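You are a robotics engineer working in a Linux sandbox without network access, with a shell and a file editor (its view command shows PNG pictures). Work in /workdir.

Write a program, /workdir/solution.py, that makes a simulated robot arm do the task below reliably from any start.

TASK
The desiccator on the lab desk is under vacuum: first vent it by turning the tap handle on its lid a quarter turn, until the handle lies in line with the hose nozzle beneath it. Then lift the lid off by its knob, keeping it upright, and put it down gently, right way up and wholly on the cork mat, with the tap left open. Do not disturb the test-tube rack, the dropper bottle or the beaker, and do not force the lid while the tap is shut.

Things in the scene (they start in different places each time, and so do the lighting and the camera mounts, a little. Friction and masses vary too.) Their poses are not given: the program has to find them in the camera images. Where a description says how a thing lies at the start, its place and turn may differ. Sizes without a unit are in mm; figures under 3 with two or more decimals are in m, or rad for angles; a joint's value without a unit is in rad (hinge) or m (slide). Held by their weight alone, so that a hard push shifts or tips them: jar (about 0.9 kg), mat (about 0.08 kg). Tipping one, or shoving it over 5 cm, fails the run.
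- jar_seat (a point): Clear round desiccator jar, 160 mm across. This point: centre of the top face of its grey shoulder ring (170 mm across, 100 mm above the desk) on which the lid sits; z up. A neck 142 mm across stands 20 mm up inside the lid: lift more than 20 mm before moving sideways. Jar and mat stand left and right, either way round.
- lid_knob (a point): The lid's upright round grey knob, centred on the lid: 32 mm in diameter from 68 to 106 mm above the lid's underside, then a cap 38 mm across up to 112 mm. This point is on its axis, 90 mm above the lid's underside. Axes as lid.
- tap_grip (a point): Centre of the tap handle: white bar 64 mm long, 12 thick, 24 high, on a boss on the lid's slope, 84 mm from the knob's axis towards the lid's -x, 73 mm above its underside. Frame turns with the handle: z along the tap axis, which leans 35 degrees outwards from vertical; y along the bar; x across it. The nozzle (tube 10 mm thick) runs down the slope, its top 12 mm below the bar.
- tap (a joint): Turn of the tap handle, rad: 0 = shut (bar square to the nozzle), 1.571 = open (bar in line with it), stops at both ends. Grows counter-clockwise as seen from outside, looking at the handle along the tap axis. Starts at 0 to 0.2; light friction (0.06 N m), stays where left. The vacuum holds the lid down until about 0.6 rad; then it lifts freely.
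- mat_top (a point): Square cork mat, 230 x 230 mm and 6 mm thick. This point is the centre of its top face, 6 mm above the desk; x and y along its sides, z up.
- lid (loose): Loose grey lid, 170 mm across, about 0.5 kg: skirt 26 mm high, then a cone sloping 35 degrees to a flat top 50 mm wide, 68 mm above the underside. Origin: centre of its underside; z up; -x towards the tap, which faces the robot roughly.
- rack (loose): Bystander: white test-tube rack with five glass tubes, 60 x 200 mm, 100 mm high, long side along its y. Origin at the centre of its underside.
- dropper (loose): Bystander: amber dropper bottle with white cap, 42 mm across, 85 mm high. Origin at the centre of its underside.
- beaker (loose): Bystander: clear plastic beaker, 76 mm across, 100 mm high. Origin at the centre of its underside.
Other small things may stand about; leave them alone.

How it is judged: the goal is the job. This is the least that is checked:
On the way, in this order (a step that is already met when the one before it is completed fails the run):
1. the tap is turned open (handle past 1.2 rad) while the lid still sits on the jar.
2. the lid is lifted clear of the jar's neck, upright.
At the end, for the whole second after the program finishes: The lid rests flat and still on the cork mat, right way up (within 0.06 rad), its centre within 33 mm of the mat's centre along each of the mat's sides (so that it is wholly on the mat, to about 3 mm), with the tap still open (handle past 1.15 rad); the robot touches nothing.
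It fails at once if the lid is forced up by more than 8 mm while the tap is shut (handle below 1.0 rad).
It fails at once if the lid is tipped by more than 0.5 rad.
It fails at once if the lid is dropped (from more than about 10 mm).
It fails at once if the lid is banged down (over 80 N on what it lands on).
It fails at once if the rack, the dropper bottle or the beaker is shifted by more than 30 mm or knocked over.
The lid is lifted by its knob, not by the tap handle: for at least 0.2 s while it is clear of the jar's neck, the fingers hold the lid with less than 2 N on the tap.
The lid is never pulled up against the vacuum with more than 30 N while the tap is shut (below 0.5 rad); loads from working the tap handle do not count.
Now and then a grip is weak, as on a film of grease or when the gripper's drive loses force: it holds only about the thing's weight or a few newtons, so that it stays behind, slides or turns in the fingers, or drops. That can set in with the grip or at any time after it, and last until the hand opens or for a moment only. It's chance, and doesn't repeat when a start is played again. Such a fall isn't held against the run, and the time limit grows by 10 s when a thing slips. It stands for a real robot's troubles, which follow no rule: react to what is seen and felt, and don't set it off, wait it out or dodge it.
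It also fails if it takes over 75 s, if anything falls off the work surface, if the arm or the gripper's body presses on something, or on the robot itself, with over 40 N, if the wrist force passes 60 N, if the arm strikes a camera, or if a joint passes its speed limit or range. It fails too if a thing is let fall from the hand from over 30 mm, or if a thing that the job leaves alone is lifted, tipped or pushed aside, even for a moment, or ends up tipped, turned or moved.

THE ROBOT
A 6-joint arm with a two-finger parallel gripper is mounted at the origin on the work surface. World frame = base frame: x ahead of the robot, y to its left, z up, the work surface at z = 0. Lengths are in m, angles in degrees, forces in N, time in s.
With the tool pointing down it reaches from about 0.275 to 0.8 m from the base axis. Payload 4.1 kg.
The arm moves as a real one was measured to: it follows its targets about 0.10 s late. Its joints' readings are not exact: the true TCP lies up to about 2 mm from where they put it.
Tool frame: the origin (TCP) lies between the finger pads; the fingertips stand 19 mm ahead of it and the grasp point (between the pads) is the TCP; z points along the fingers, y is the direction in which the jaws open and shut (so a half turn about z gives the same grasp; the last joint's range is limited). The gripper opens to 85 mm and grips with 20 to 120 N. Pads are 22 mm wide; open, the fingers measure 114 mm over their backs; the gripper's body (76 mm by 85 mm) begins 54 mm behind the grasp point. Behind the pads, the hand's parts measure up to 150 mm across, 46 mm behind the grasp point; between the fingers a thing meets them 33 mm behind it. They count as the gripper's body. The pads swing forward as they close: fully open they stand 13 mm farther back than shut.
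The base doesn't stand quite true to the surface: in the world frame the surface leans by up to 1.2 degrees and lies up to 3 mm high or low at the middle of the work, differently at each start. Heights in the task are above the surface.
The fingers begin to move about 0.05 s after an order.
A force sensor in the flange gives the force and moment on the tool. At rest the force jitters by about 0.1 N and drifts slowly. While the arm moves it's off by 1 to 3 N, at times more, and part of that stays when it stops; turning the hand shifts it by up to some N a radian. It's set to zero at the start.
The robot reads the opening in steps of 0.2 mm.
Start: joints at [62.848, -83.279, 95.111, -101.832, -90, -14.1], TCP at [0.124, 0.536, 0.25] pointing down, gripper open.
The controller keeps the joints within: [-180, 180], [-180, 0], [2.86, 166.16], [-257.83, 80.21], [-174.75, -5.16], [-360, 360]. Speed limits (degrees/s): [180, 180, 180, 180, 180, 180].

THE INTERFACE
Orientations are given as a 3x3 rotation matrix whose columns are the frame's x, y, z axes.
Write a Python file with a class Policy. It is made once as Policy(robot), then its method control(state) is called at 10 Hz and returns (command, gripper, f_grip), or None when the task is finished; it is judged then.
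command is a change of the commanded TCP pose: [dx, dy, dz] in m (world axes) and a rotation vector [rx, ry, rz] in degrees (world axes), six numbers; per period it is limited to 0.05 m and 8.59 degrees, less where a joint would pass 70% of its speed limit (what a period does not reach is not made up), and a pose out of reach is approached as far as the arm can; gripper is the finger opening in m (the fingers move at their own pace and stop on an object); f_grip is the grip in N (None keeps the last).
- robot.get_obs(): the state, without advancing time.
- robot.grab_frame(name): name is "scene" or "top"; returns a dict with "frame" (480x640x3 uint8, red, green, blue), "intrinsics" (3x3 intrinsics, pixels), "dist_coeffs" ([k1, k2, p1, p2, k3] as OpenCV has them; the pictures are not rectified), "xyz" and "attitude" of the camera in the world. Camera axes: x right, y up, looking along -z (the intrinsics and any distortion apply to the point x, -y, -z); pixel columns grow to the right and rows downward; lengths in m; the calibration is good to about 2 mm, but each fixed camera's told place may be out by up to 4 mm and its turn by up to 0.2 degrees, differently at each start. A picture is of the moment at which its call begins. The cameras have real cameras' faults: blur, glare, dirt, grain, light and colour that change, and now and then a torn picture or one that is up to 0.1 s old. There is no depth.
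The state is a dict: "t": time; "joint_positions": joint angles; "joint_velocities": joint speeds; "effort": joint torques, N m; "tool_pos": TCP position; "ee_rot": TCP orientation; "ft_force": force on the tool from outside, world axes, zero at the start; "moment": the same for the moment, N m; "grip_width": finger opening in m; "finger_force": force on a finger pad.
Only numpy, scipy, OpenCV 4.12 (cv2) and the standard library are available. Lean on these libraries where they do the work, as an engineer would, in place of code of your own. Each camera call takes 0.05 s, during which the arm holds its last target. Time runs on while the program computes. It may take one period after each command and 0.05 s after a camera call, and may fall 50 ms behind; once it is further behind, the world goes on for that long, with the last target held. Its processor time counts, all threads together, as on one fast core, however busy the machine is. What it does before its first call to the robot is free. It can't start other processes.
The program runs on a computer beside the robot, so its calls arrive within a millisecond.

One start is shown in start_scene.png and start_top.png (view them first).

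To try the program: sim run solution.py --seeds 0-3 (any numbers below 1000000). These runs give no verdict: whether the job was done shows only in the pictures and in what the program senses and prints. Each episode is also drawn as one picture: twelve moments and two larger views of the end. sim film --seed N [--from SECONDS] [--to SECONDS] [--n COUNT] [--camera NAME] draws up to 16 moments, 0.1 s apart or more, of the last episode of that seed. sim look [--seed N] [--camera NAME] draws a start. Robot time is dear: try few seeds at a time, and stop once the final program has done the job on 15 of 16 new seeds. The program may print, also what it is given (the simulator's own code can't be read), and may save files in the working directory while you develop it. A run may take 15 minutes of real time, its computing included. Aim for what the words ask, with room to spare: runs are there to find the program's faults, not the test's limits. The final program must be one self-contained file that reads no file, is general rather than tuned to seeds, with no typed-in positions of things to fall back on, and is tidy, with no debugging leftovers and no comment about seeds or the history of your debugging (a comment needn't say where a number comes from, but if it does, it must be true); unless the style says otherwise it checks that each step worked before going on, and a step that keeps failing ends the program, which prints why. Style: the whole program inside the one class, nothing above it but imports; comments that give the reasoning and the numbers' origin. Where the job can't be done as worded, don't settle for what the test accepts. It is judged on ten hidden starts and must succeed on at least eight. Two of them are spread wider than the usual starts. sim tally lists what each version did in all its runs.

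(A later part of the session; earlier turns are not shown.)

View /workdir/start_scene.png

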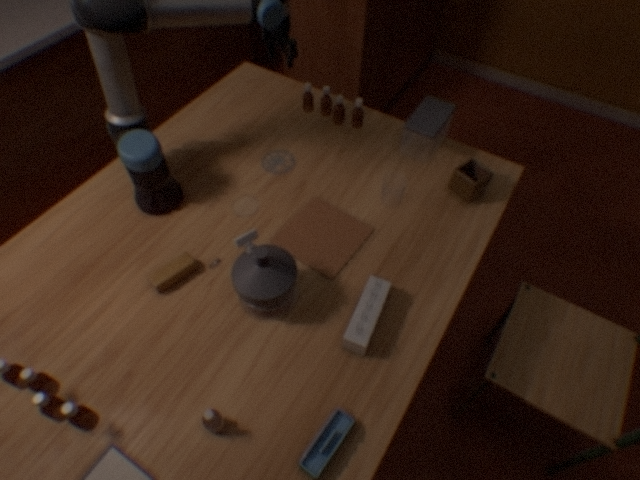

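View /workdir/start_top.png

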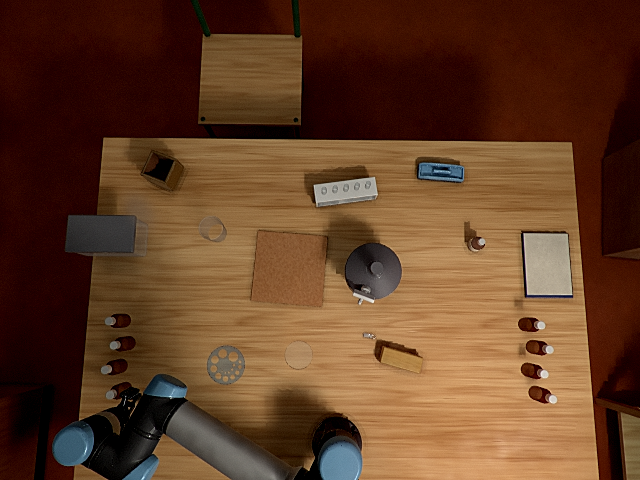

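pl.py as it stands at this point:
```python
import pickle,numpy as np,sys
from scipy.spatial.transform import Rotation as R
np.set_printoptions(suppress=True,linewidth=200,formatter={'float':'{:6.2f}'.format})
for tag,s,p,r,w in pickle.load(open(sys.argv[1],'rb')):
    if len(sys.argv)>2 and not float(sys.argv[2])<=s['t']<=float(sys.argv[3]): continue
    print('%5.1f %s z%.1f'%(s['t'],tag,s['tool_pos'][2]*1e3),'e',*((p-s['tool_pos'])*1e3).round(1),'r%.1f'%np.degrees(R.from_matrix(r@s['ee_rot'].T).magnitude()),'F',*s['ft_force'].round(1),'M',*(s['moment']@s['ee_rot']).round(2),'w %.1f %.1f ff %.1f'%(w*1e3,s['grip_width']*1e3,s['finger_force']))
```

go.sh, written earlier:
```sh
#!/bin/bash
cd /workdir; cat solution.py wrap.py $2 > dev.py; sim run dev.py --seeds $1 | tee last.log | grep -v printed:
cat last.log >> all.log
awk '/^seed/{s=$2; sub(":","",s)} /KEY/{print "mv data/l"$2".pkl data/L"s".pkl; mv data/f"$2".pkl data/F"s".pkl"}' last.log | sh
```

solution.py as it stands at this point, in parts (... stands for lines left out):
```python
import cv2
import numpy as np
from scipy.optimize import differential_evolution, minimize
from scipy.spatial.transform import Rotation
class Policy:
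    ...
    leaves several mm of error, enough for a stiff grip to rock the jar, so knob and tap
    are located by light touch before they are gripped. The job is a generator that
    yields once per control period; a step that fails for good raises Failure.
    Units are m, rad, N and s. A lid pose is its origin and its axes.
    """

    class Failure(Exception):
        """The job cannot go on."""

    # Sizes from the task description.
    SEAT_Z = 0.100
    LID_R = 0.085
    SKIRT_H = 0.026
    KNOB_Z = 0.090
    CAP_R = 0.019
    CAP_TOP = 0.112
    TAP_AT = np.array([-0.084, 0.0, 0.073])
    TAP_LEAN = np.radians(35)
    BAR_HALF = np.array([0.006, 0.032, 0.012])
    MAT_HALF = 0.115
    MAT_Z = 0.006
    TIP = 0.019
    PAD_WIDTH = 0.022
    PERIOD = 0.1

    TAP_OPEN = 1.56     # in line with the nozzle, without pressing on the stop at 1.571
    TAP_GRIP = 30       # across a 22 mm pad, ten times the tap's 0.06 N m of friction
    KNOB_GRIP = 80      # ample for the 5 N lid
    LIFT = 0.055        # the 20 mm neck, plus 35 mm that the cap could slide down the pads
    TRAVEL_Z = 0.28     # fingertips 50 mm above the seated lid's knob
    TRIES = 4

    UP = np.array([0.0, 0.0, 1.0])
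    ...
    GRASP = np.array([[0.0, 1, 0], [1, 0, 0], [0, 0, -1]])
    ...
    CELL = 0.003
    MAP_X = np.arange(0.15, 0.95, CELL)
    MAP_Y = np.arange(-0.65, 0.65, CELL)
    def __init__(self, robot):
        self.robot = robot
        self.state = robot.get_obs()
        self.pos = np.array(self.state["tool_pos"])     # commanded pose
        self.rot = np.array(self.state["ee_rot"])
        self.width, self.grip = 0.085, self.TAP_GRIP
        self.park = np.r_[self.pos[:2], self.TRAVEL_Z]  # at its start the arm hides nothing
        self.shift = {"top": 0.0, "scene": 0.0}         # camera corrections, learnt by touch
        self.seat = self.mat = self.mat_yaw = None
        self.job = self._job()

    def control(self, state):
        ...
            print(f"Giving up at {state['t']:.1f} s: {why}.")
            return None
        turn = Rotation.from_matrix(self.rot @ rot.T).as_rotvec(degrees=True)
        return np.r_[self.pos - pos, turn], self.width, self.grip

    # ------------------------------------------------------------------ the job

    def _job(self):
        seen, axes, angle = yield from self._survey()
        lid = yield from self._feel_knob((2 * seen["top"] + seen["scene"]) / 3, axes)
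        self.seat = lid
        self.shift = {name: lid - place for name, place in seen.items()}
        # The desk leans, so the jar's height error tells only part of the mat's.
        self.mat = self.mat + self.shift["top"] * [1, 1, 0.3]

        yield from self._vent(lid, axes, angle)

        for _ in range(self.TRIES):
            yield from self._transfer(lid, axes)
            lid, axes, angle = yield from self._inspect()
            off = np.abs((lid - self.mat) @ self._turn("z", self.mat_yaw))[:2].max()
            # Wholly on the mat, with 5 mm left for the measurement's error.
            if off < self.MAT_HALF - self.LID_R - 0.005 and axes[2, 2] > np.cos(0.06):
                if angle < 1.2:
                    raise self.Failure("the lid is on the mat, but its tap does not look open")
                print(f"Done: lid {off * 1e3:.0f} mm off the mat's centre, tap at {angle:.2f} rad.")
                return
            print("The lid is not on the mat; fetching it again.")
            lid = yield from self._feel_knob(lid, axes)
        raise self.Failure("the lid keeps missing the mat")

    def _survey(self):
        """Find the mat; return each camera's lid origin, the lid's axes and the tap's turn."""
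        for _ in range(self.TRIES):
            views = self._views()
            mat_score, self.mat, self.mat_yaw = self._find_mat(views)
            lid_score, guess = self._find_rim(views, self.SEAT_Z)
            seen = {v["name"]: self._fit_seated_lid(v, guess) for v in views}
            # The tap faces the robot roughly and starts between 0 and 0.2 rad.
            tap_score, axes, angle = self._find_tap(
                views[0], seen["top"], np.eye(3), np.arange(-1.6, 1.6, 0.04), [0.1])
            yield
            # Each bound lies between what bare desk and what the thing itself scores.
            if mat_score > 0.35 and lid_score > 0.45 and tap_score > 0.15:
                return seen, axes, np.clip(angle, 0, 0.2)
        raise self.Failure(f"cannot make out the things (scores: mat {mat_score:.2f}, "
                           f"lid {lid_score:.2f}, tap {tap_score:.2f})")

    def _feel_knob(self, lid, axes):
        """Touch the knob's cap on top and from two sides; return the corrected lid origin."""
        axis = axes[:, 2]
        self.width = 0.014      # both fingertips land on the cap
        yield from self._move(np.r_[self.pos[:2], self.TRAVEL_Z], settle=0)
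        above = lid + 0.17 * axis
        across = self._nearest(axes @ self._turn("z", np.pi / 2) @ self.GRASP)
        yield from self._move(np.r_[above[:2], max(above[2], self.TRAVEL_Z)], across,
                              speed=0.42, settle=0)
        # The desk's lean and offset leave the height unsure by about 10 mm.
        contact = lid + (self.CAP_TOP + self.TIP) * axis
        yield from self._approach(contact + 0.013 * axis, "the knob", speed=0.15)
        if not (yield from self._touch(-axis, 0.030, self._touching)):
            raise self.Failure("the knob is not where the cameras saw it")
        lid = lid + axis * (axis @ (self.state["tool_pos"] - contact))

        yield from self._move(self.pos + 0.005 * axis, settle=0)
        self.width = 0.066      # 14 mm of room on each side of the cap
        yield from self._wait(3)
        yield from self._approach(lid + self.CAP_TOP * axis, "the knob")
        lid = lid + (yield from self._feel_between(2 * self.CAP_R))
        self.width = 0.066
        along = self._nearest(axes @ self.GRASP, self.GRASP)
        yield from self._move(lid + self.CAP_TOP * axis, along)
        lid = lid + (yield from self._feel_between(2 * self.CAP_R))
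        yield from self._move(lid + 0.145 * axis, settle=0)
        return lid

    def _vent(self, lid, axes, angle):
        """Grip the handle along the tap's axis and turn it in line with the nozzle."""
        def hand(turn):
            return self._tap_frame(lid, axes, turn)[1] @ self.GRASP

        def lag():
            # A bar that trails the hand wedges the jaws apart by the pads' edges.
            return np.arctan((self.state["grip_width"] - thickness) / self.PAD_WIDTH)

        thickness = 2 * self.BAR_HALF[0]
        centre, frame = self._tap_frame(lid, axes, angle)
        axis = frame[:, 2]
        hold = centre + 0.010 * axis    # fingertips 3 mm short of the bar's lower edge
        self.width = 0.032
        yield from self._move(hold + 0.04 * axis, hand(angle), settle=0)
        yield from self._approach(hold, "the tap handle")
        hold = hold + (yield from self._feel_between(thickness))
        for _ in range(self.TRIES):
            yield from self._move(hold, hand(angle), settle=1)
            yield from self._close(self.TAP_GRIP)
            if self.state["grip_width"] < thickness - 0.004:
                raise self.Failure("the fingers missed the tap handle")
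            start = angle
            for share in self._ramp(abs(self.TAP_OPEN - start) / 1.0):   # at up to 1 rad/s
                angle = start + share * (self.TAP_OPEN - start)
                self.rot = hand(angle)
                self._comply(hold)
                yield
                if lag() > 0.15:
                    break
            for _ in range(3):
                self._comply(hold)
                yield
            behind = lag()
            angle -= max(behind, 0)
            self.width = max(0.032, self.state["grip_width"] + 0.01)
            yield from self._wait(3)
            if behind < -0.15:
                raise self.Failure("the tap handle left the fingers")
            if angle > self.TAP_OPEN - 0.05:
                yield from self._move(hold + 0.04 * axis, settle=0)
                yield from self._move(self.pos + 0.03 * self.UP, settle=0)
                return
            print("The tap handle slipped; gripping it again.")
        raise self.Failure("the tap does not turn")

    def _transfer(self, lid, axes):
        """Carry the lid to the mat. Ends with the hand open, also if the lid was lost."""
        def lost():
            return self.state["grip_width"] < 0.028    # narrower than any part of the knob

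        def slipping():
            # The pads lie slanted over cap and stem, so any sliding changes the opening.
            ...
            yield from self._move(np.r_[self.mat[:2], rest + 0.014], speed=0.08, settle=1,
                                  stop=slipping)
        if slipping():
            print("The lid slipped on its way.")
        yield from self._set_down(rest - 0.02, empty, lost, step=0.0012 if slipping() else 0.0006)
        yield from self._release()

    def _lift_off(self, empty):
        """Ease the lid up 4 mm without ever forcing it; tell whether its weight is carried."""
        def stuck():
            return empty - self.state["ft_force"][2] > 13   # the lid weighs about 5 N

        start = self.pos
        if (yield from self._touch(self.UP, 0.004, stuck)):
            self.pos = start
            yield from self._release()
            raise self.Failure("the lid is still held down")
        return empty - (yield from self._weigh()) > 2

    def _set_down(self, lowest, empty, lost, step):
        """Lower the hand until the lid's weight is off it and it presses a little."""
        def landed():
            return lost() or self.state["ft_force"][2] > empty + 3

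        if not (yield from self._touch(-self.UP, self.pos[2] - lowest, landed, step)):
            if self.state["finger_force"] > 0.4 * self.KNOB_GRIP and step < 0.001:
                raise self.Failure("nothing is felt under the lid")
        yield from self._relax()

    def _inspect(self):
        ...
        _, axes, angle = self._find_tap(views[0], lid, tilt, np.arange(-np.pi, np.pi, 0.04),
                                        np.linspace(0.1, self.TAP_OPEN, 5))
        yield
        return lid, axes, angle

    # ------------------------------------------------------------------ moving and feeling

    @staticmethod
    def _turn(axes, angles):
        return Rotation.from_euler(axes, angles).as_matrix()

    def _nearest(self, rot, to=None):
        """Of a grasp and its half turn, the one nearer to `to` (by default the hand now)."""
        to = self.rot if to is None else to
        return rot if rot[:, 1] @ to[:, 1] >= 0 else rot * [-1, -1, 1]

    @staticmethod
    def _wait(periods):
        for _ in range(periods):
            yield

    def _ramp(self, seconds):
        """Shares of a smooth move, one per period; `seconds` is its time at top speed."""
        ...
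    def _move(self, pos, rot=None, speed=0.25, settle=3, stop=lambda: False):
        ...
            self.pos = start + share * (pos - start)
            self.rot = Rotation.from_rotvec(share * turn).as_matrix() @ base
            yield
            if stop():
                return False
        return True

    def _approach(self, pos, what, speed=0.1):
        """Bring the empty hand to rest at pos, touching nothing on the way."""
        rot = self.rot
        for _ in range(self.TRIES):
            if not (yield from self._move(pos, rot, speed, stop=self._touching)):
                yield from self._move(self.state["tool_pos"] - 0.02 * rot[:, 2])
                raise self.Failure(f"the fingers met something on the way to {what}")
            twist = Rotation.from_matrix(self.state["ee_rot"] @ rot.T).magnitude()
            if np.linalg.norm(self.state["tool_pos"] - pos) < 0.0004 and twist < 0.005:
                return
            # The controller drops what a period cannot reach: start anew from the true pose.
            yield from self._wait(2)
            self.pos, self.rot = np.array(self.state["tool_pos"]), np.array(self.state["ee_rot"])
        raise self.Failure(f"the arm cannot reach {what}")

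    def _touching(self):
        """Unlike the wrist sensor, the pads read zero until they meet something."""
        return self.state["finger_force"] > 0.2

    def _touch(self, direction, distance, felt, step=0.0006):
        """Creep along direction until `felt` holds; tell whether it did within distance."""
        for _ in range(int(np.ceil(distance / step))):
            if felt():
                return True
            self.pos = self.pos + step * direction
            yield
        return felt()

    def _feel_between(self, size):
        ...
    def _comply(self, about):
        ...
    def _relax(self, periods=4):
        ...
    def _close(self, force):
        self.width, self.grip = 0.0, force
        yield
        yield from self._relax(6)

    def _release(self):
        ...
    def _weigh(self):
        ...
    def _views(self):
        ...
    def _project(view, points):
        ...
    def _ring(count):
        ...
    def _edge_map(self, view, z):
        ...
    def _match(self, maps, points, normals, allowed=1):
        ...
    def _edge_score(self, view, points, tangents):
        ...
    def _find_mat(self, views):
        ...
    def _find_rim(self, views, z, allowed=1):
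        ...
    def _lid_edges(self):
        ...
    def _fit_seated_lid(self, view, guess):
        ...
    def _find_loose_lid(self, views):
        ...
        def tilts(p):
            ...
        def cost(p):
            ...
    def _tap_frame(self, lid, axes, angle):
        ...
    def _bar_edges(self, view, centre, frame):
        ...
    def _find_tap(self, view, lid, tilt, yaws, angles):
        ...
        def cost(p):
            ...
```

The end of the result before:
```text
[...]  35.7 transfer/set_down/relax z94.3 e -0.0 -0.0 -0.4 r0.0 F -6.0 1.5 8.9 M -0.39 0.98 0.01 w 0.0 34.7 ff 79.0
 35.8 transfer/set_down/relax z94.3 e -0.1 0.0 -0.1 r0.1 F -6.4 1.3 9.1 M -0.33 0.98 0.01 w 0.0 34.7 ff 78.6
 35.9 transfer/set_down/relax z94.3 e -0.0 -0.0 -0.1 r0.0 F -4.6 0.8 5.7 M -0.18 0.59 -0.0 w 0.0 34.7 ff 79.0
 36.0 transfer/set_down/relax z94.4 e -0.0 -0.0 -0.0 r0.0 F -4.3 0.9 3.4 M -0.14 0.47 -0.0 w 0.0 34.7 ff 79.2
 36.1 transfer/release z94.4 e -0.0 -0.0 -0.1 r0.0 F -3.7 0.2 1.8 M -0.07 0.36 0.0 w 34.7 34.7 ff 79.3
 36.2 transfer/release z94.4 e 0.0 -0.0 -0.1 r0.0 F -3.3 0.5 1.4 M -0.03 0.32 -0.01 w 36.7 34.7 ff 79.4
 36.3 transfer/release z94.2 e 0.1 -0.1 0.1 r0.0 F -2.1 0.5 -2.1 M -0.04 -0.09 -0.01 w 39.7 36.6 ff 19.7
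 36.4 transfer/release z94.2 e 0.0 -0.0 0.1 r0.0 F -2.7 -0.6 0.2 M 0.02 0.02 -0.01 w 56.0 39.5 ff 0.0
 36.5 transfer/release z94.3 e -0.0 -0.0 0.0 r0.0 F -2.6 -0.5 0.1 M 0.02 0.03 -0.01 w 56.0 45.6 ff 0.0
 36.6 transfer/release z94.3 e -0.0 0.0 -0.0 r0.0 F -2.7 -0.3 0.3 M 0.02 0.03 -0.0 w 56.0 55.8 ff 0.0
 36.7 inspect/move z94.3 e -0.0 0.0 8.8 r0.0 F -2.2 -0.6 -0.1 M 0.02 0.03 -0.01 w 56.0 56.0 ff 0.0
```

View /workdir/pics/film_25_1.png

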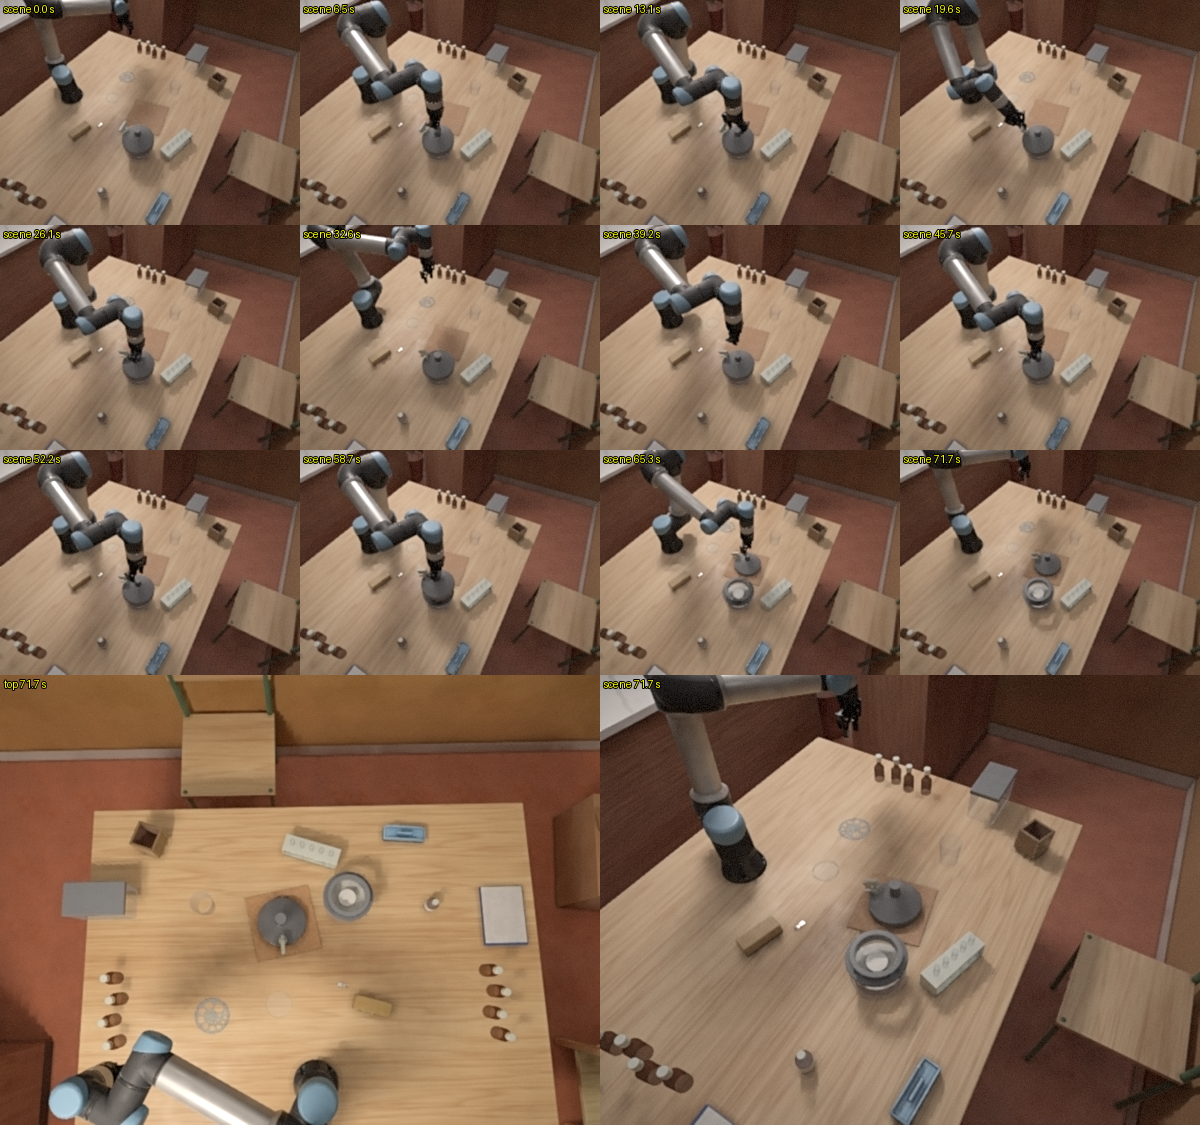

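```bash
cd /workdir; cat > ed.py <<'E'
s=open('solution.py').read()
def rep(a,b):
    global s
    assert s.count(a)==1,a
    s=s.replace(a,b)
def block(a,b,new):
    global s
    i=s.index(a);j=s.index(b,i); s=s[:i]+new+s[j:]
rep('''        """The job cannot go on."""
''','''        """The job cannot go on."""

    class Miss(Exception):
        """A step went wrong in a way that a fresh look may put right."""
''')
rep('''    PERIOD = 0.1
''','''    PERIOD = 0.1
    TIME_LIMIT = 75
''')
block('    def _job(self):','    def _survey','''    def _job(self):
        for _ in range(self.TRIES):
            try:
                seen, axes, angle = yield from self._survey()
                lid = yield from self._feel_knob((seen["top"] + seen["scene"]) / 2, axes)
                yield from self._vent(lid, axes, angle)
                break
            except self.Miss as why:
                print(f"Looking again: {why}.")
                yield from self._clear_view()
        else:
            raise self.Failure("the hand keeps missing the knob or the tap")

        self.seat = lid
        self.shift = {name: lid - place for name, place in seen.items()}
        # The desk leans, so the jar's height error tells only part of the mat's.
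        self.mat = self.mat + self.shift["top"] * [1, 1, 0.3]

        for _ in range(self.TRIES):
            try:
                empty = yield from self._pick_up(lid, axes)
                yield from self._put_on_mat(empty)
                if self.state["t"] > self.TIME_LIMIT - 9:   # a last look takes up to 9 s
                    yield from self._move(self.pos + 0.06 * self.UP)
                    print("The lid was felt to land on the mat; no time is left to look at it.")
                    return
            except self.Miss as why:
                print(f"Looking again: {why}.")
            yield from self._clear_view()
            lid, axes, angle = yield from self._inspect()
            off = np.abs((lid - self.mat) @ self._turn("z", self.mat_yaw))[:2].max()
            # Wholly on the mat, with 5 mm left for the measurement's error.
            if off < self.MAT_HALF - self.LID_R - 0.005 and axes[2, 2] > np.cos(0.06):
                if angle < 1.2:
                    raise self.Failure("the lid is on the mat, but its tap does not look open")
                print(f"Done: lid {off * 1e3:.0f} mm off the mat's centre, tap at {angle:.2f} rad.")
                return
            print("The lid is not on the mat; fetching it again.")
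            above = lid + 0.145 * axes[:, 2]
            yield from self._move(np.r_[above[:2], self.TRAVEL_Z], speed=0.42, settle=0)
        raise self.Failure("the lid keeps missing the mat")

''')
block('    def _feel_knob','    def _vent','''    def _feel_knob(self, lid, axes):
        """Touch the knob's cap on top and from two sides; return the corrected lid origin."""
        self.width = 0.014      # both fingertips land on the cap
        across = self._nearest(axes @ self._turn("z", np.pi / 2) @ self.GRASP)
        yield from self._move(self.park, settle=0)
        yield from self._move(np.r_[lid[:2], self.TRAVEL_Z], across, speed=0.42, settle=0)
        # The desk's lean and offset leave the height unsure by about 10 mm.
        contact = lid + (self.CAP_TOP + self.TIP) * self.UP
        yield from self._approach(contact + 0.014 * self.UP, "the knob", speed=0.15)
        if not (yield from self._touch(-self.UP, 0.030, self._touching)):
            raise self.Miss("the knob is not where the cameras saw it")
        lid = lid + (self.state["tool_pos"] - contact) * self.UP

        yield from self._move(self.pos + 0.005 * self.UP, settle=0)
        self.width = 0.066      # 14 mm of room on each side of the cap
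        yield from self._wait(3)
        for rot in (across, axes @ self.GRASP):
            yield from self._approach(lid + self.CAP_TOP * self.UP, "the knob", rot)
            lid = lid + (yield from self._feel_between(2 * self.CAP_R))
            self.width = 0.066
        yield from self._move(lid + 0.145 * self.UP, settle=0)
        return lid

''')
rep('''        yield from self._move(hold + 0.04 * axis, hand(angle), settle=0)
''','''        yield from self._approach(hold + 0.04 * axis, "the tap handle", hand(angle), speed=0.2)
''')
rep('''                raise self.Failure("the fingers missed the tap handle")''','''                raise self.Miss("the fingers missed the tap handle")''')
block('    def _transfer','    def _lift_off','''    def _pick_up(self, lid, axes):
        """Lift the lid by its knob to carrying height; return the empty hand's force reading."""
        knob = lid + self.KNOB_Z * axes[:, 2]
        # Jaws square to the tap's direction keep the fingers well away from the handle.
        across = self._nearest(axes @ self._turn("z", np.pi / 2) @ self.GRASP)
        # Unless it is partly on the mat already, the lid travels above the 100 mm bystanders.
        low = lid[2] < 0.02 and np.linalg.norm((lid - self.mat)[:2]) < 0.17
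        height = self.KNOB_Z + self.LIFT + (lid[2] if low else max(lid[2], self.seat[2]))
        away = (lid - self.seat) * [1, 1, 0]
        beside_jar = lid[2] < self.seat[2] - 0.02 and np.linalg.norm(away) < 2 * self.LID_R + 0.01
        self.width = 0.056
        yield from self._approach(lid + 0.145 * axes[:, 2], "the knob", across, speed=0.2)
        for _ in range(self.TRIES):
            yield from self._approach(knob, "the knob")
            knob = knob + (yield from self._feel_between(2 * self.CAP_R))
            yield from self._move(knob, settle=1)
            empty = yield from self._weigh()
            yield from self._close(self.KNOB_GRIP)
            if (yield from self._lift_off(empty)) and not self._slipped():
                if beside_jar:      # come out from under the shoulder ring first
                    yield from self._move(self.pos + 0.08 * away + 0.01 * self.UP, settle=0)
                if (yield from self._move(np.r_[self.pos[:2], height], speed=0.12, settle=1,
                                          stop=self._slipped)):
                    return empty
            print("The knob slipped; setting the lid back.")
            yield from self._set_down(knob[2] - 0.002, empty)
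            # Let go well above where it was taken, the lid may be perched on the neck.
            unsure = self._lost() or self.pos[2] > knob[2] + 0.015 or beside_jar
            yield from self._release()
            if unsure:
                raise self.Miss("the lid may not be back in its place")
        raise self.Failure("the knob keeps slipping")

    def _put_on_mat(self, empty):
        """Carry the lid upright to the mat, land it by feel and let go."""
        def over_mat(z):
            return np.r_[self.mat[:2], z]

        def hindered():
            return self._lost() or self.state["ft_force"][2] > empty + 6

        # A lid that starts to slide now is carried on: the mat is the best place for it to land.
        yield from self._move(over_mat(self.pos[2]), self._upright(), speed=0.35, settle=0,
                              stop=self._lost)
        # Go down fast only as far as is surely free: the mat's height is unsure by about
        # 10 mm, and a lid that has slid may hang up to 35 mm lower.
        rest = self.mat[2] + self.KNOB_Z
        if not self._lost():
            yield from self._move(over_mat(rest + 0.048), speed=0.2, settle=0, stop=hindered)
        if not (self._slipped() or hindered()):
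            yield from self._move(over_mat(rest + 0.014), speed=0.08, settle=1,
                                  stop=lambda: self._slipped() or hindered())
        if self._slipped():
            print("The lid slipped on its way.")
        if not (yield from self._set_down(rest - 0.02, empty)):
            raise self.Failure("no mat is felt under the lid")
        lost = self._lost()
        yield from self._release()
        if lost:
            raise self.Miss("the lid fell from the fingers")

''')
block('    def _set_down','        for _ in range(self.TRIES):\n            views = self._views()\n            score, lid','''    def _set_down(self, lowest, empty):
        """Lower the hand until the lid presses on something or is gone; tell whether it did."""
        def landed():
            return self._lost() or self.state["ft_force"][2] > empty + 2

        # A sliding lid is lowered faster, to be down before it leaves the pads.
        step = 0.0014 if self._slipped() else 0.0006
        down = yield from self._touch(-self.UP, self.pos[2] - lowest, landed, step)
        yield from self._relax()
        return down

    def _clear_view(self):
        """Back the empty hand out along its fingers and take the arm out of the pictures."""
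        yield from self._move(self.pos - 0.06 * self.rot[:, 2], settle=0)
        yield from self._move(np.r_[self.pos[:2], max(self.pos[2], self.TRAVEL_Z)],
                              speed=0.35, settle=0)
        yield from self._move(self.park, self._upright(), speed=0.42)

    def _inspect(self):
        """Find the lid wherever it lies now; return its origin and axes and the tap's turn."""
''')
block('    def _nearest','    @staticmethod\n    def _wait','''    def _nearest(self, rot):
        """Of a grasp and its half turn, the one nearer to the hand's present turn."""
        return rot if rot[:, 1] @ self.rot[:, 1] >= 0 else rot * [-1, -1, 1]

    def _upright(self):
        """The hand's orientation, swung the shortest way to point straight down."""
        return Rotation.align_vectors(-self.UP, self.rot[:, 2])[0].as_matrix() @ self.rot

''')
block('    def _approach','            twist =','''    def _approach(self, pos, what, rot=None, speed=0.1):
        """Bring the empty hand to rest at pos, touching nothing on the way."""
        def bumped():
            # 15 N is well above the wrist sensor's error in the vertical.
            return self._touching() or self.state["ft_force"][2] > free + 15

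        free = self.state["ft_force"][2]
        rot = self.rot if rot is None else rot
        for _ in range(self.TRIES):
            if not (yield from self._move(pos, rot, speed, stop=bumped)):
                self.pos = self.state["tool_pos"] - 0.002 * self.rot[:, 2]
                yield
                raise self.Miss(f"the hand met something on the way to {what}")
''')
rep('''    def _touch(self, d''','''    def _lost(self):
        """The jaws are narrower than any part of the knob."""
        return self.state["grip_width"] < 0.028

    def _slipped(self):
        """Whether the knob has moved in the fingers since they closed on it.

        The pads lie slanted over cap and stem, so sliding changes both the opening and
        the pad force, which a sound grip keeps to one 0.2 mm step and about 1 N.
        """
        width, force = self.held
        self.slid = (self.slid or self._lost() or abs(self.state["grip_width"] - width) > 0.0007
                     or abs(self.state["finger_force"] - force) > 5)
        return self.slid

    def _touch(self, d''')
rep('''        self.width, self.grip = 0.0, force
        yield
        yield from self._relax(6)
''','''        """Grip, note how the fresh grip reads, and let the arm shed any side load."""
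        self.width, self.grip = 0.0, force
        yield
        yield from self._relax(3)
        self.held, self.slid = (self.state["grip_width"], self.state["finger_force"]), False
        yield from self._relax(3)
''')
rep('''        self.job = self._job()''','''        self.held, self.slid = None, False              # see _slipped
        self.job = self._job()''')
open('solution.py','w').write(s)
E
python3 ed.py; ./go.sh 5-10
cat > st.py <<'E'
import pickle,sys,numpy as np
for k in sys.argv[1:]:
    L=pickle.load(open(f'data/L{k}.pkl','rb'))
    h=[s for t,s,*_ in L if 'lift_off' in t or 'put_on_mat/move' in t]
    ff=[s['finger_force'] for s in h];w=[s['grip_width']*1e3 for s in h]
    fe=[]
    for i,(t,s,p,r,_) in enumerate(L):
        if 'feel_between' in t and s['finger_force']>.2: fe.append('%.1f/%.2f'%(s['grip_width']*1e3,(s['moment']-L[i-4][1]['moment'])@r[:,0]))
    v=[p for t,s,p,*_ in L if t=='vent']
    ld=[s for t,s,*_ in L if 'put_on_mat/set_down' in t]
    print(k,'ff %.1f-%.1f w %.1f-%.1f'%(min(ff),max(ff),min(w),max(w)),fe,'drift',((v[-1]-v[0])*1e3).round(1),'land z %.1f creep %.1f'%(ld[-1]['tool_pos'][2]*1e3-90,1e3*(ld[0]['tool_pos'][2]-ld[-1]['tool_pos'][2])))
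E
python3 st.py 5 6 7 8 9 10
```

```text
seed 5: ran (33.54 s, 0.74 s of it while the program computed)
  peaks (forces smoothed over 0.04 s; joint_speed as a share of its limit): {'wrist_N': 11.43, 'joint_speed': 0.56}
    Giving up at 32.2 s: the lid is still held down.
    KEY 263528 seat [ 0.585 -0.33   0.094] mat [0.561 0.119 0.004] {'top': [5.6, -5.2, -6.1], 'scene': [-0.4, 1.3, -6.1]}
seed 6: ran (42.87 s, 1.87 s of it while the program computed)
  peaks (forces smoothed over 0.04 s; joint_speed as a share of its limit): {'wrist_N': 10.16, 'joint_speed': 0.41}
    loose 0.468 [ 0.5326 -0.1305  0.0096] [0. 0. 1.]
    Done: lid 3 mm off the mat's centre, tap at 1.50 rad.
    KEY 391121 seat [0.514 0.144 0.105] mat [ 0.531 -0.134  0.007] {'top': [3.5, 1.9, 4.7], 'scene': [3.5, -2.6, 4.7]}
seed 7: ran (45.88 s, 1.88 s of it while the program computed)
  peaks (forces smoothed over 0.04 s; joint_speed as a share of its limit): {'wrist_N': 8.65, 'joint_speed': 0.61}
    loose 0.434 [ 0.418  -0.2614  0.0047] [0. 0. 1.]
    Done: lid 2 mm off the mat's centre, tap at 1.53 rad.
    KEY 976313 seat [0.563 0.2   0.105] mat [ 0.417 -0.263  0.007] {'top': [1.9, 2.2, 4.7], 'scene': [1.4, -3.1, 4.7]}
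seed 8: ran (43.79 s, 1.89 s of it while the program computed)
  peaks (forces smoothed over 0.04 s; joint_speed as a share of its limit): {'wrist_N': 6.12, 'joint_speed': 0.59}
    loose 0.490 [ 0.6798 -0.0909  0.0092] [0. 0. 1.]
    Done: lid 4 mm off the mat's centre, tap at 1.52 rad.
    KEY 312602 seat [0.592 0.298 0.1  ] mat [ 0.684 -0.095  0.006] {'top': [1.4, 2.8, 0.3], 'scene': [-4.3, 8.3, 0.3]}
seed 9: ran (43.74 s, 2.04 s of it while the program computed)
  peaks (forces smoothed over 0.04 s; joint_speed as a share of its limit): {'wrist_N': 10.27, 'joint_speed': 0.59}
    loose 0.418 [ 0.5731 -0.0891  0.0065] [0. 0. 1.]
    Done: lid 3 mm off the mat's centre, tap at 1.51 rad.
    KEY 397369 seat [0.486 0.131 0.101] mat [ 0.573 -0.092  0.006] {'top': [-2.9, -0.8, 0.9], 'scene': [4.8, -2.8, 0.9]}
seed 10: ran (44.18 s, 1.98 s of it while the program computed)
  peaks (forces smoothed over 0.04 s; joint_speed as a share of its limit): {'wrist_N': 10.72, 'joint_speed': 0.41}
    loose 0.456 [0.5272 0.1274 0.0099] [0. 0. 1.]
    Done: lid 2 mm off the mat's centre, tap at 1.61 rad.
    KEY 278449 seat [ 0.469 -0.26   0.102] mat [0.525 0.127 0.007] {'top': [3.3, -1.3, 1.8], 'scene': [0.5, -4.3, 1.8]}
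seed 5 drawn, picture: /workdir/pics/film_31_5.png
seed 6 drawn, picture: /workdir/pics/film_31_6.png
seed 7 drawn, picture: /workdir/pics/film_31_7.png
seed 8 drawn, picture: /workdir/pics/film_31_8.png
seed 9 drawn, picture: /workdir/pics/film_31_9.png
seed 10 drawn, picture: /workdir/pics/film_31_10.png
6 run
Traceback (most recent call last):
  File "/workdir/st.py", line 11, in <module>
    print(k,'ff %.1f-%.1f w %.1f-%.1f'%(min(ff),max(ff),min(w),max(w)),fe,'drift',((v[-1]-v[0])*1e3).round(1),'land z %.1f creep %.1f'%(ld[-1]['tool_pos'][2]*1e3-90,1e3*(ld[0]['tool_pos'][2]-ld[-1]['tool_pos'][2])))
                                                                                                                                        ~~^^^^
IndexError: list index out of range
```

```bash
cd /workdir; python3 st.py 6 7 8 9 10; python3 pl.py data/L5.pkl 19.5 34 | awk '!/feel_between.*ff 0.0/ && !/approach/'
```

View /workdir/pics/film_31_5.png

```text
6 ff 79.3-80.2 w 34.4-34.4 ['41.4/-0.32', '44.0/-0.26', '15.3/-0.08'] drift [-0.1 -0.  -0.1] land z 10.0 creep 11.2
7 ff 79.3-80.2 w 34.4-34.7 ['41.4/-0.35', '13.1/0.25'] drift [0.4 0.5 1.2] land z 2.2 creep 19.1
8 ff 79.3-80.0 w 34.4-34.4 ['47.7/-0.31', '44.0/0.33', '15.3/0.23', '39.2/-0.26'] drift [-0.3  0.2 -0.4] land z 6.9 creep 12.9
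9 ff 79.3-80.1 w 34.4-34.4 ['40.1/0.56', '41.4/-0.43', '15.3/-0.01', '39.2/-0.34'] drift [-0.3 -0.  -0.3] land z 7.9 creep 12.1
10 ff 79.3-80.1 w 34.4-34.4 ['42.7/-0.33', '42.7/-0.27', '15.3/-0.09'] drift [0.3 0.5 0.3] land z 10.4 creep 10.0
 20.9 vent/feel_between z175.1 e -0.0 0.0 -0.0 r0.0 F -2.5 0.6 -1.2 M 1.1 0.02 0.04 w 21.1 15.3 ff 1.1
 21.0 vent/move z175.1 e 0.3 -0.1 0.2 r0.0 F -2.8 0.2 -1.1 M 1.13 0.02 0.04 w 21.1 20.3 ff 0.0
 21.1 vent/move z175.1 e 0.9 -0.2 0.6 r0.0 F -2.6 0.4 -1.1 M 1.12 0.01 0.03 w 21.1 21.1 ff 0.0
 21.2 vent/move z175.4 e 0.9 -0.2 0.6 r0.0 F -2.0 0.6 -1.1 M 1.12 0.01 0.03 w 21.1 21.1 ff 0.0
 21.3 vent/move z175.8 e 0.3 -0.1 0.2 r0.0 F -2.2 0.9 -1.2 M 1.12 0.03 0.05 w 21.1 21.1 ff 0.0
 21.4 vent/close z176.0 e 0.0 -0.0 0.0 r0.0 F -2.5 0.7 -1.7 M 1.13 0.05 0.06 w 0.0 21.1 ff 0.0
 21.5 vent/close/relax z175.9 e 0.0 -0.0 0.0 r0.0 F -5.3 1.6 -1.3 M 1.68 0.04 0.06 w 0.0 15.3 ff 1.0
 21.6 vent/close/relax z175.7 e 0.0 -0.0 0.1 r0.0 F -2.8 0.7 -4.0 M 1.43 0.03 0.01 w 0.0 11.3 ff 36.3
 21.7 vent/close/relax z175.6 e 0.0 -0.0 0.1 r0.0 F -2.8 0.7 -4.3 M 1.43 0.02 0.02 w 0.0 11.3 ff 36.3
 21.8 vent/close/relax z175.6 e 0.0 -0.0 0.1 r0.0 F -3.4 1.1 -2.9 M 1.38 0.01 0.02 w 0.0 11.3 ff 36.5
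 21.9 vent/close/relax z175.6 e 0.0 0.0 0.0 r0.0 F -3.1 0.9 -2.6 M 1.34 0.0 0.03 w 0.0 11.3 ff 36.5
 22.0 vent/close/relax z175.5 e 0.0 0.0 0.0 r0.0 F -3.3 0.8 -2.0 M 1.3 -0.02 0.03 w 0.0 11.3 ff 36.6
 22.1 vent z175.5 e 0.0 0.0 0.0 r0.4 F -3.7 1.0 -1.6 M 1.27 -0.01 0.03 w 0.0 11.3 ff 36.6
 22.2 vent z175.5 e 0.0 0.0 0.0 r1.4 F -3.1 1.1 -2.1 M 1.22 0.02 0.12 w 0.0 11.3 ff 36.5
 22.3 vent z175.5 e 0.0 0.0 0.0 r2.7 F -3.7 0.9 -2.0 M 1.15 0.02 0.11 w 0.0 11.3 ff 36.5
 22.4 vent z175.5 e -0.0 0.0 -0.0 r4.0 F -2.9 0.6 -1.6 M 1.07 0.02 0.12 w 0.0 11.3 ff 36.4
 22.5 vent z175.5 e -0.0 0.0 -0.0 r5.3 F -2.3 0.1 -2.3 M 0.96 0.05 0.14 w 0.0 11.3 ff 36.3
 22.6 vent z175.6 e -0.0 0.0 -0.0 r6.5 F -2.3 0.4 -2.0 M 0.86 0.08 0.15 w 0.0 11.3 ff 36.3
 22.7 vent z175.6 e -0.0 0.0 -0.0 r7.5 F -2.2 0.7 -2.5 M 0.83 0.13 0.17 w 0.0 11.3 ff 36.3
 22.8 vent z175.7 e -0.0 0.0 -0.0 r8.5 F -2.5 0.1 -2.4 M 0.78 0.19 0.17 w 0.0 11.3 ff 36.3
 22.9 vent z175.7 e -0.0 -0.0 -0.0 r9.3 F -3.0 0.3 -3.3 M 0.73 0.25 0.17 w 0.0 11.3 ff 36.4
 23.0 vent z175.8 e -0.0 -0.0 -0.0 r9.9 F -2.3 0.1 -2.9 M 0.66 0.36 0.19 w 0.0 11.3 ff 36.4
 23.1 vent z175.8 e -0.0 -0.0 -0.0 r10.4 F -3.3 -0.5 -2.8 M 0.6 0.39 0.19 w 0.0 11.3 ff 36.4
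 23.2 vent z175.9 e -0.0 -0.0 -0.0 r10.7 F -3.7 -0.2 -2.2 M 0.52 0.48 0.21 w 0.0 11.3 ff 36.4
 23.3 vent z175.9 e -0.0 -0.0 -0.0 r10.8 F -3.3 0.3 -1.7 M 0.46 0.56 0.23 w 0.0 11.3 ff 36.4
 23.4 vent z176.0 e -0.0 -0.0 -0.0 r10.7 F -2.6 -0.8 -2.6 M 0.38 0.64 0.24 w 0.0 11.3 ff 36.5
 23.5 vent z176.1 e -0.0 -0.0 -0.0 r10.4 F -4.3 0.1 -3.5 M 0.3 0.73 0.27 w 0.0 11.3 ff 36.5
 23.6 vent z176.1 e -0.0 -0.0 -0.0 r10.0 F -4.4 -1.3 -2.5 M 0.21 0.77 0.25 w 0.0 11.3 ff 36.5
 23.7 vent z176.1 e -0.0 -0.0 -0.0 r9.4 F -4.7 -0.8 -3.2 M 0.14 0.84 0.28 w 0.0 11.3 ff 36.5
 23.8 vent z176.2 e -0.0 -0.0 -0.0 r8.6 F -4.3 -1.0 -3.1 M 0.06 0.92 0.29 w 0.0 11.3 ff 36.6
 23.9 vent z176.2 e -0.0 -0.0 -0.0 r7.7 F -5.0 -1.5 -2.4 M -0.02 0.99 0.3 w 0.0 11.3 ff 36.6
 24.0 vent z176.2 e -0.0 -0.0 -0.0 r6.7 F -4.7 -1.1 -1.3 M -0.07 1.01 0.3 w 0.0 11.3 ff 36.6
 24.1 vent z176.2 e -0.0 -0.0 -0.0 r5.5 F -4.8 -1.9 -2.3 M -0.12 1.06 0.3 w 0.0 11.3 ff 36.6
 24.2 vent z176.2 e -0.0 -0.0 -0.0 r4.2 F -5.3 -1.4 -2.3 M -0.18 1.11 0.31 w 0.0 11.3 ff 36.6
 24.3 vent z176.2 e -0.0 -0.0 -0.0 r2.9 F -5.8 -0.6 -1.8 M -0.2 1.16 0.31 w 0.0 11.3 ff 36.6
 24.4 vent z176.2 e -0.0 -0.0 -0.0 r1.5 F -5.7 -1.4 -2.7 M -0.19 1.2 0.3 w 0.0 11.3 ff 36.6
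 24.5 vent z176.2 e -0.0 -0.0 -0.0 r0.5 F -5.9 -1.8 -2.2 M -0.14 1.24 0.3 w 0.0 11.3 ff 36.6
 24.6 vent z176.2 e -0.0 -0.0 0.0 r0.1 F -6.2 -2.5 -2.5 M -0.07 1.23 0.32 w 0.0 11.3 ff 36.7
 24.7 vent z176.3 e -0.0 -0.0 -0.0 r0.0 F -5.7 -2.5 -2.3 M 0.01 1.21 0.35 w 0.0 11.3 ff 36.7
 24.8 vent/wait z176.2 e -0.0 -0.0 0.0 r0.0 F -5.9 -3.0 -2.3 M 0.05 1.21 0.35 w 32.0 11.3 ff 36.7
 24.9 vent/wait z176.2 e -0.0 0.0 0.0 r0.0 F -4.6 -3.2 -2.6 M 0.29 1.23 0.24 w 32.0 17.2 ff 0.0
 25.0 vent/wait z176.2 e 0.0 0.0 0.0 r0.0 F -5.3 -3.1 -2.8 M 0.29 1.22 0.23 w 32.0 31.2 ff 0.0
 25.1 vent/move z176.2 e -5.6 1.6 8.1 r0.0 F -4.9 -3.0 -2.9 M 0.29 1.21 0.23 w 32.0 32.0 ff 0.0
 25.2 vent/move z178.0 e -15.4 4.3 22.6 r0.0 F -4.4 -3.2 -3.6 M 0.29 1.23 0.24 w 32.0 32.0 ff 0.0
 25.3 vent/move z186.9 e -14.8 4.1 21.8 r0.1 F -3.4 -3.1 -3.5 M 0.25 1.21 0.21 w 32.0 32.0 ff 0.0
 25.4 vent/move z200.3 e -6.1 1.8 16.0 r0.0 F -4.2 -3.3 -2.6 M 0.27 1.19 0.21 w 32.0 32.0 ff 0.0
 25.5 vent/move z209.3 e -1.1 0.4 21.9 r0.0 F -5.6 -2.6 -2.6 M 0.29 1.27 0.23 w 32.0 32.0 ff 0.0
 25.6 vent/move z218.6 e -0.1 0.1 20.1 r0.0 F -3.4 -3.0 -4.2 M 0.27 1.27 0.22 w 32.0 32.0 ff 0.0
 29.6 pick_up/move z183.9 e -0.0 -0.0 0.0 r0.0 F -1.8 -3.9 0.8 M 0.3 0.01 0.11 w 45.0 44.3 ff 0.0
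 29.7 pick_up/move z183.9 e -0.0 0.0 -0.0 r0.0 F -2.0 -4.0 0.7 M 0.3 0.01 0.11 w 45.0 44.9 ff 0.0
 29.8 pick_up/move z183.9 e 0.0 0.0 0.0 r0.0 F -1.6 -4.0 0.8 M 0.3 0.01 0.12 w 45.0 44.9 ff 0.0
 29.9 pick_up/move z183.9 e 0.0 0.0 0.0 r0.0 F -1.8 -4.0 1.1 M 0.31 0.01 0.11 w 45.0 44.9 ff 0.0
 30.0 pick_up/weigh z183.9 e -0.0 0.0 0.0 r0.0 F -1.6 -3.9 0.5 M 0.31 0.0 0.11 w 45.0 44.9 ff 0.0
 30.1 pick_up/weigh z183.9 e -0.0 -0.0 0.0 r0.0 F -1.8 -4.1 0.5 M 0.3 0.0 0.12 w 45.0 44.9 ff 0.0
 30.2 pick_up/weigh z183.9 e -0.0 0.0 -0.0 r0.0 F -1.6 -4.4 0.6 M 0.3 0.01 0.11 w 45.0 44.9 ff 0.0
 30.3 pick_up/close z183.9 e -0.0 0.0 -0.0 r0.0 F -1.8 -4.0 0.2 M 0.3 0.0 0.11 w 0.0 44.9 ff 0.0
 30.4 pick_up/close/relax z183.9 e -0.0 0.0 -0.0 r0.0 F -1.7 -4.1 0.8 M 0.31 0.0 0.11 w 0.0 39.0 ff 0.0
 30.5 pick_up/close/relax z184.2 e -0.0 0.1 -0.2 r0.0 F -2.6 -3.3 4.3 M 0.41 0.33 0.09 w 0.0 34.7 ff 78.9
 30.6 pick_up/close/relax z184.3 e -0.0 0.0 -0.1 r0.0 F -2.4 -3.7 3.5 M 0.4 0.26 0.09 w 0.0 34.7 ff 79.0
 30.7 pick_up/close/relax z184.3 e 0.0 0.0 -0.0 r0.0 F -2.2 -3.5 2.1 M 0.41 0.21 0.09 w 0.0 34.7 ff 79.1
 30.8 pick_up/close/relax z184.3 e 0.0 0.0 -0.0 r0.0 F -2.3 -3.9 1.4 M 0.43 0.18 0.1 w 0.0 34.7 ff 79.2
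 30.9 pick_up/close/relax z184.3 e 0.0 0.0 -0.0 r0.0 F -2.0 -3.2 0.9 M 0.42 0.14 0.09 w 0.0 34.7 ff 79.3
 31.0 pick_up/lift_off/touch z184.3 e 0.0 0.0 0.6 r0.0 F -1.9 -3.5 0.5 M 0.38 0.1 0.1 w 0.0 34.7 ff 79.3
 31.1 pick_up/lift_off/touch z184.4 e 0.0 0.0 1.1 r0.0 F -1.2 -3.9 -1.9 M 0.46 -0.19 0.09 w 0.0 34.4 ff 79.6
 31.2 pick_up/lift_off/touch z184.5 e 0.2 -0.1 1.6 r0.1 F -1.5 -4.4 -4.6 M 0.4 -0.0 0.11 w 0.0 34.4 ff 79.9
 31.3 pick_up/lift_off/touch z184.9 e 0.2 -0.2 1.8 r0.1 F -3.5 -3.5 -5.3 M 0.28 -0.07 0.11 w 0.0 34.4 ff 82.3
 31.4 pick_up/lift_off/touch z185.5 e 0.2 -0.2 1.8 r0.1 F -9.8 0.1 -2.4 M -0.07 0.82 0.12 w 0.0 34.4 ff 91.9
 31.5 pick_up/lift_off/touch z186.1 e 0.2 -0.2 1.8 r0.1 F -4.2 -5.9 -9.0 M 0.62 -1.12 0.1 w 0.0 34.4 ff 92.7
 31.6 pick_up/lift_off/release z186.7 e 0.2 -0.2 -2.4 r0.1 F 4.4 -10.7 -13.3 M 0.94 -2.04 0.09 w 34.4 34.4 ff 93.3
 31.7 pick_up/lift_off/release z186.4 e 0.1 -0.1 -2.1 r0.1 F 7.5 -9.4 -10.0 M 0.74 -1.23 0.1 w 36.4 34.4 ff 93.1
 31.8 pick_up/lift_off/release z184.3 e 0.2 -0.1 0.1 r0.1 F -1.2 -3.5 0.9 M 0.28 0.03 0.03 w 39.4 36.4 ff 24.3
 31.9 pick_up/lift_off/release z184.2 e 0.0 -0.0 0.1 r0.0 F -1.6 -4.2 0.4 M 0.29 0.01 0.11 w 56.0 39.2 ff 0.0
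 32.0 pick_up/lift_off/release z184.3 e 0.0 -0.0 0.0 r0.0 F -1.6 -3.9 0.5 M 0.3 -0.0 0.11 w 56.0 45.3 ff 0.0
 32.1 pick_up/lift_off/release z184.3 e -0.0 0.0 -0.0 r0.0 F -1.5 -4.0 0.4 M 0.3 0.0 0.12 w 56.0 55.8 ff 0.0
 32.2  z184.3 e -0.0 0.0 0.0 r0.0 F -1.6 -4.0 0.6 M 0.29 -0.0 0.11 w 56.0 56.0 ff 0.0
```

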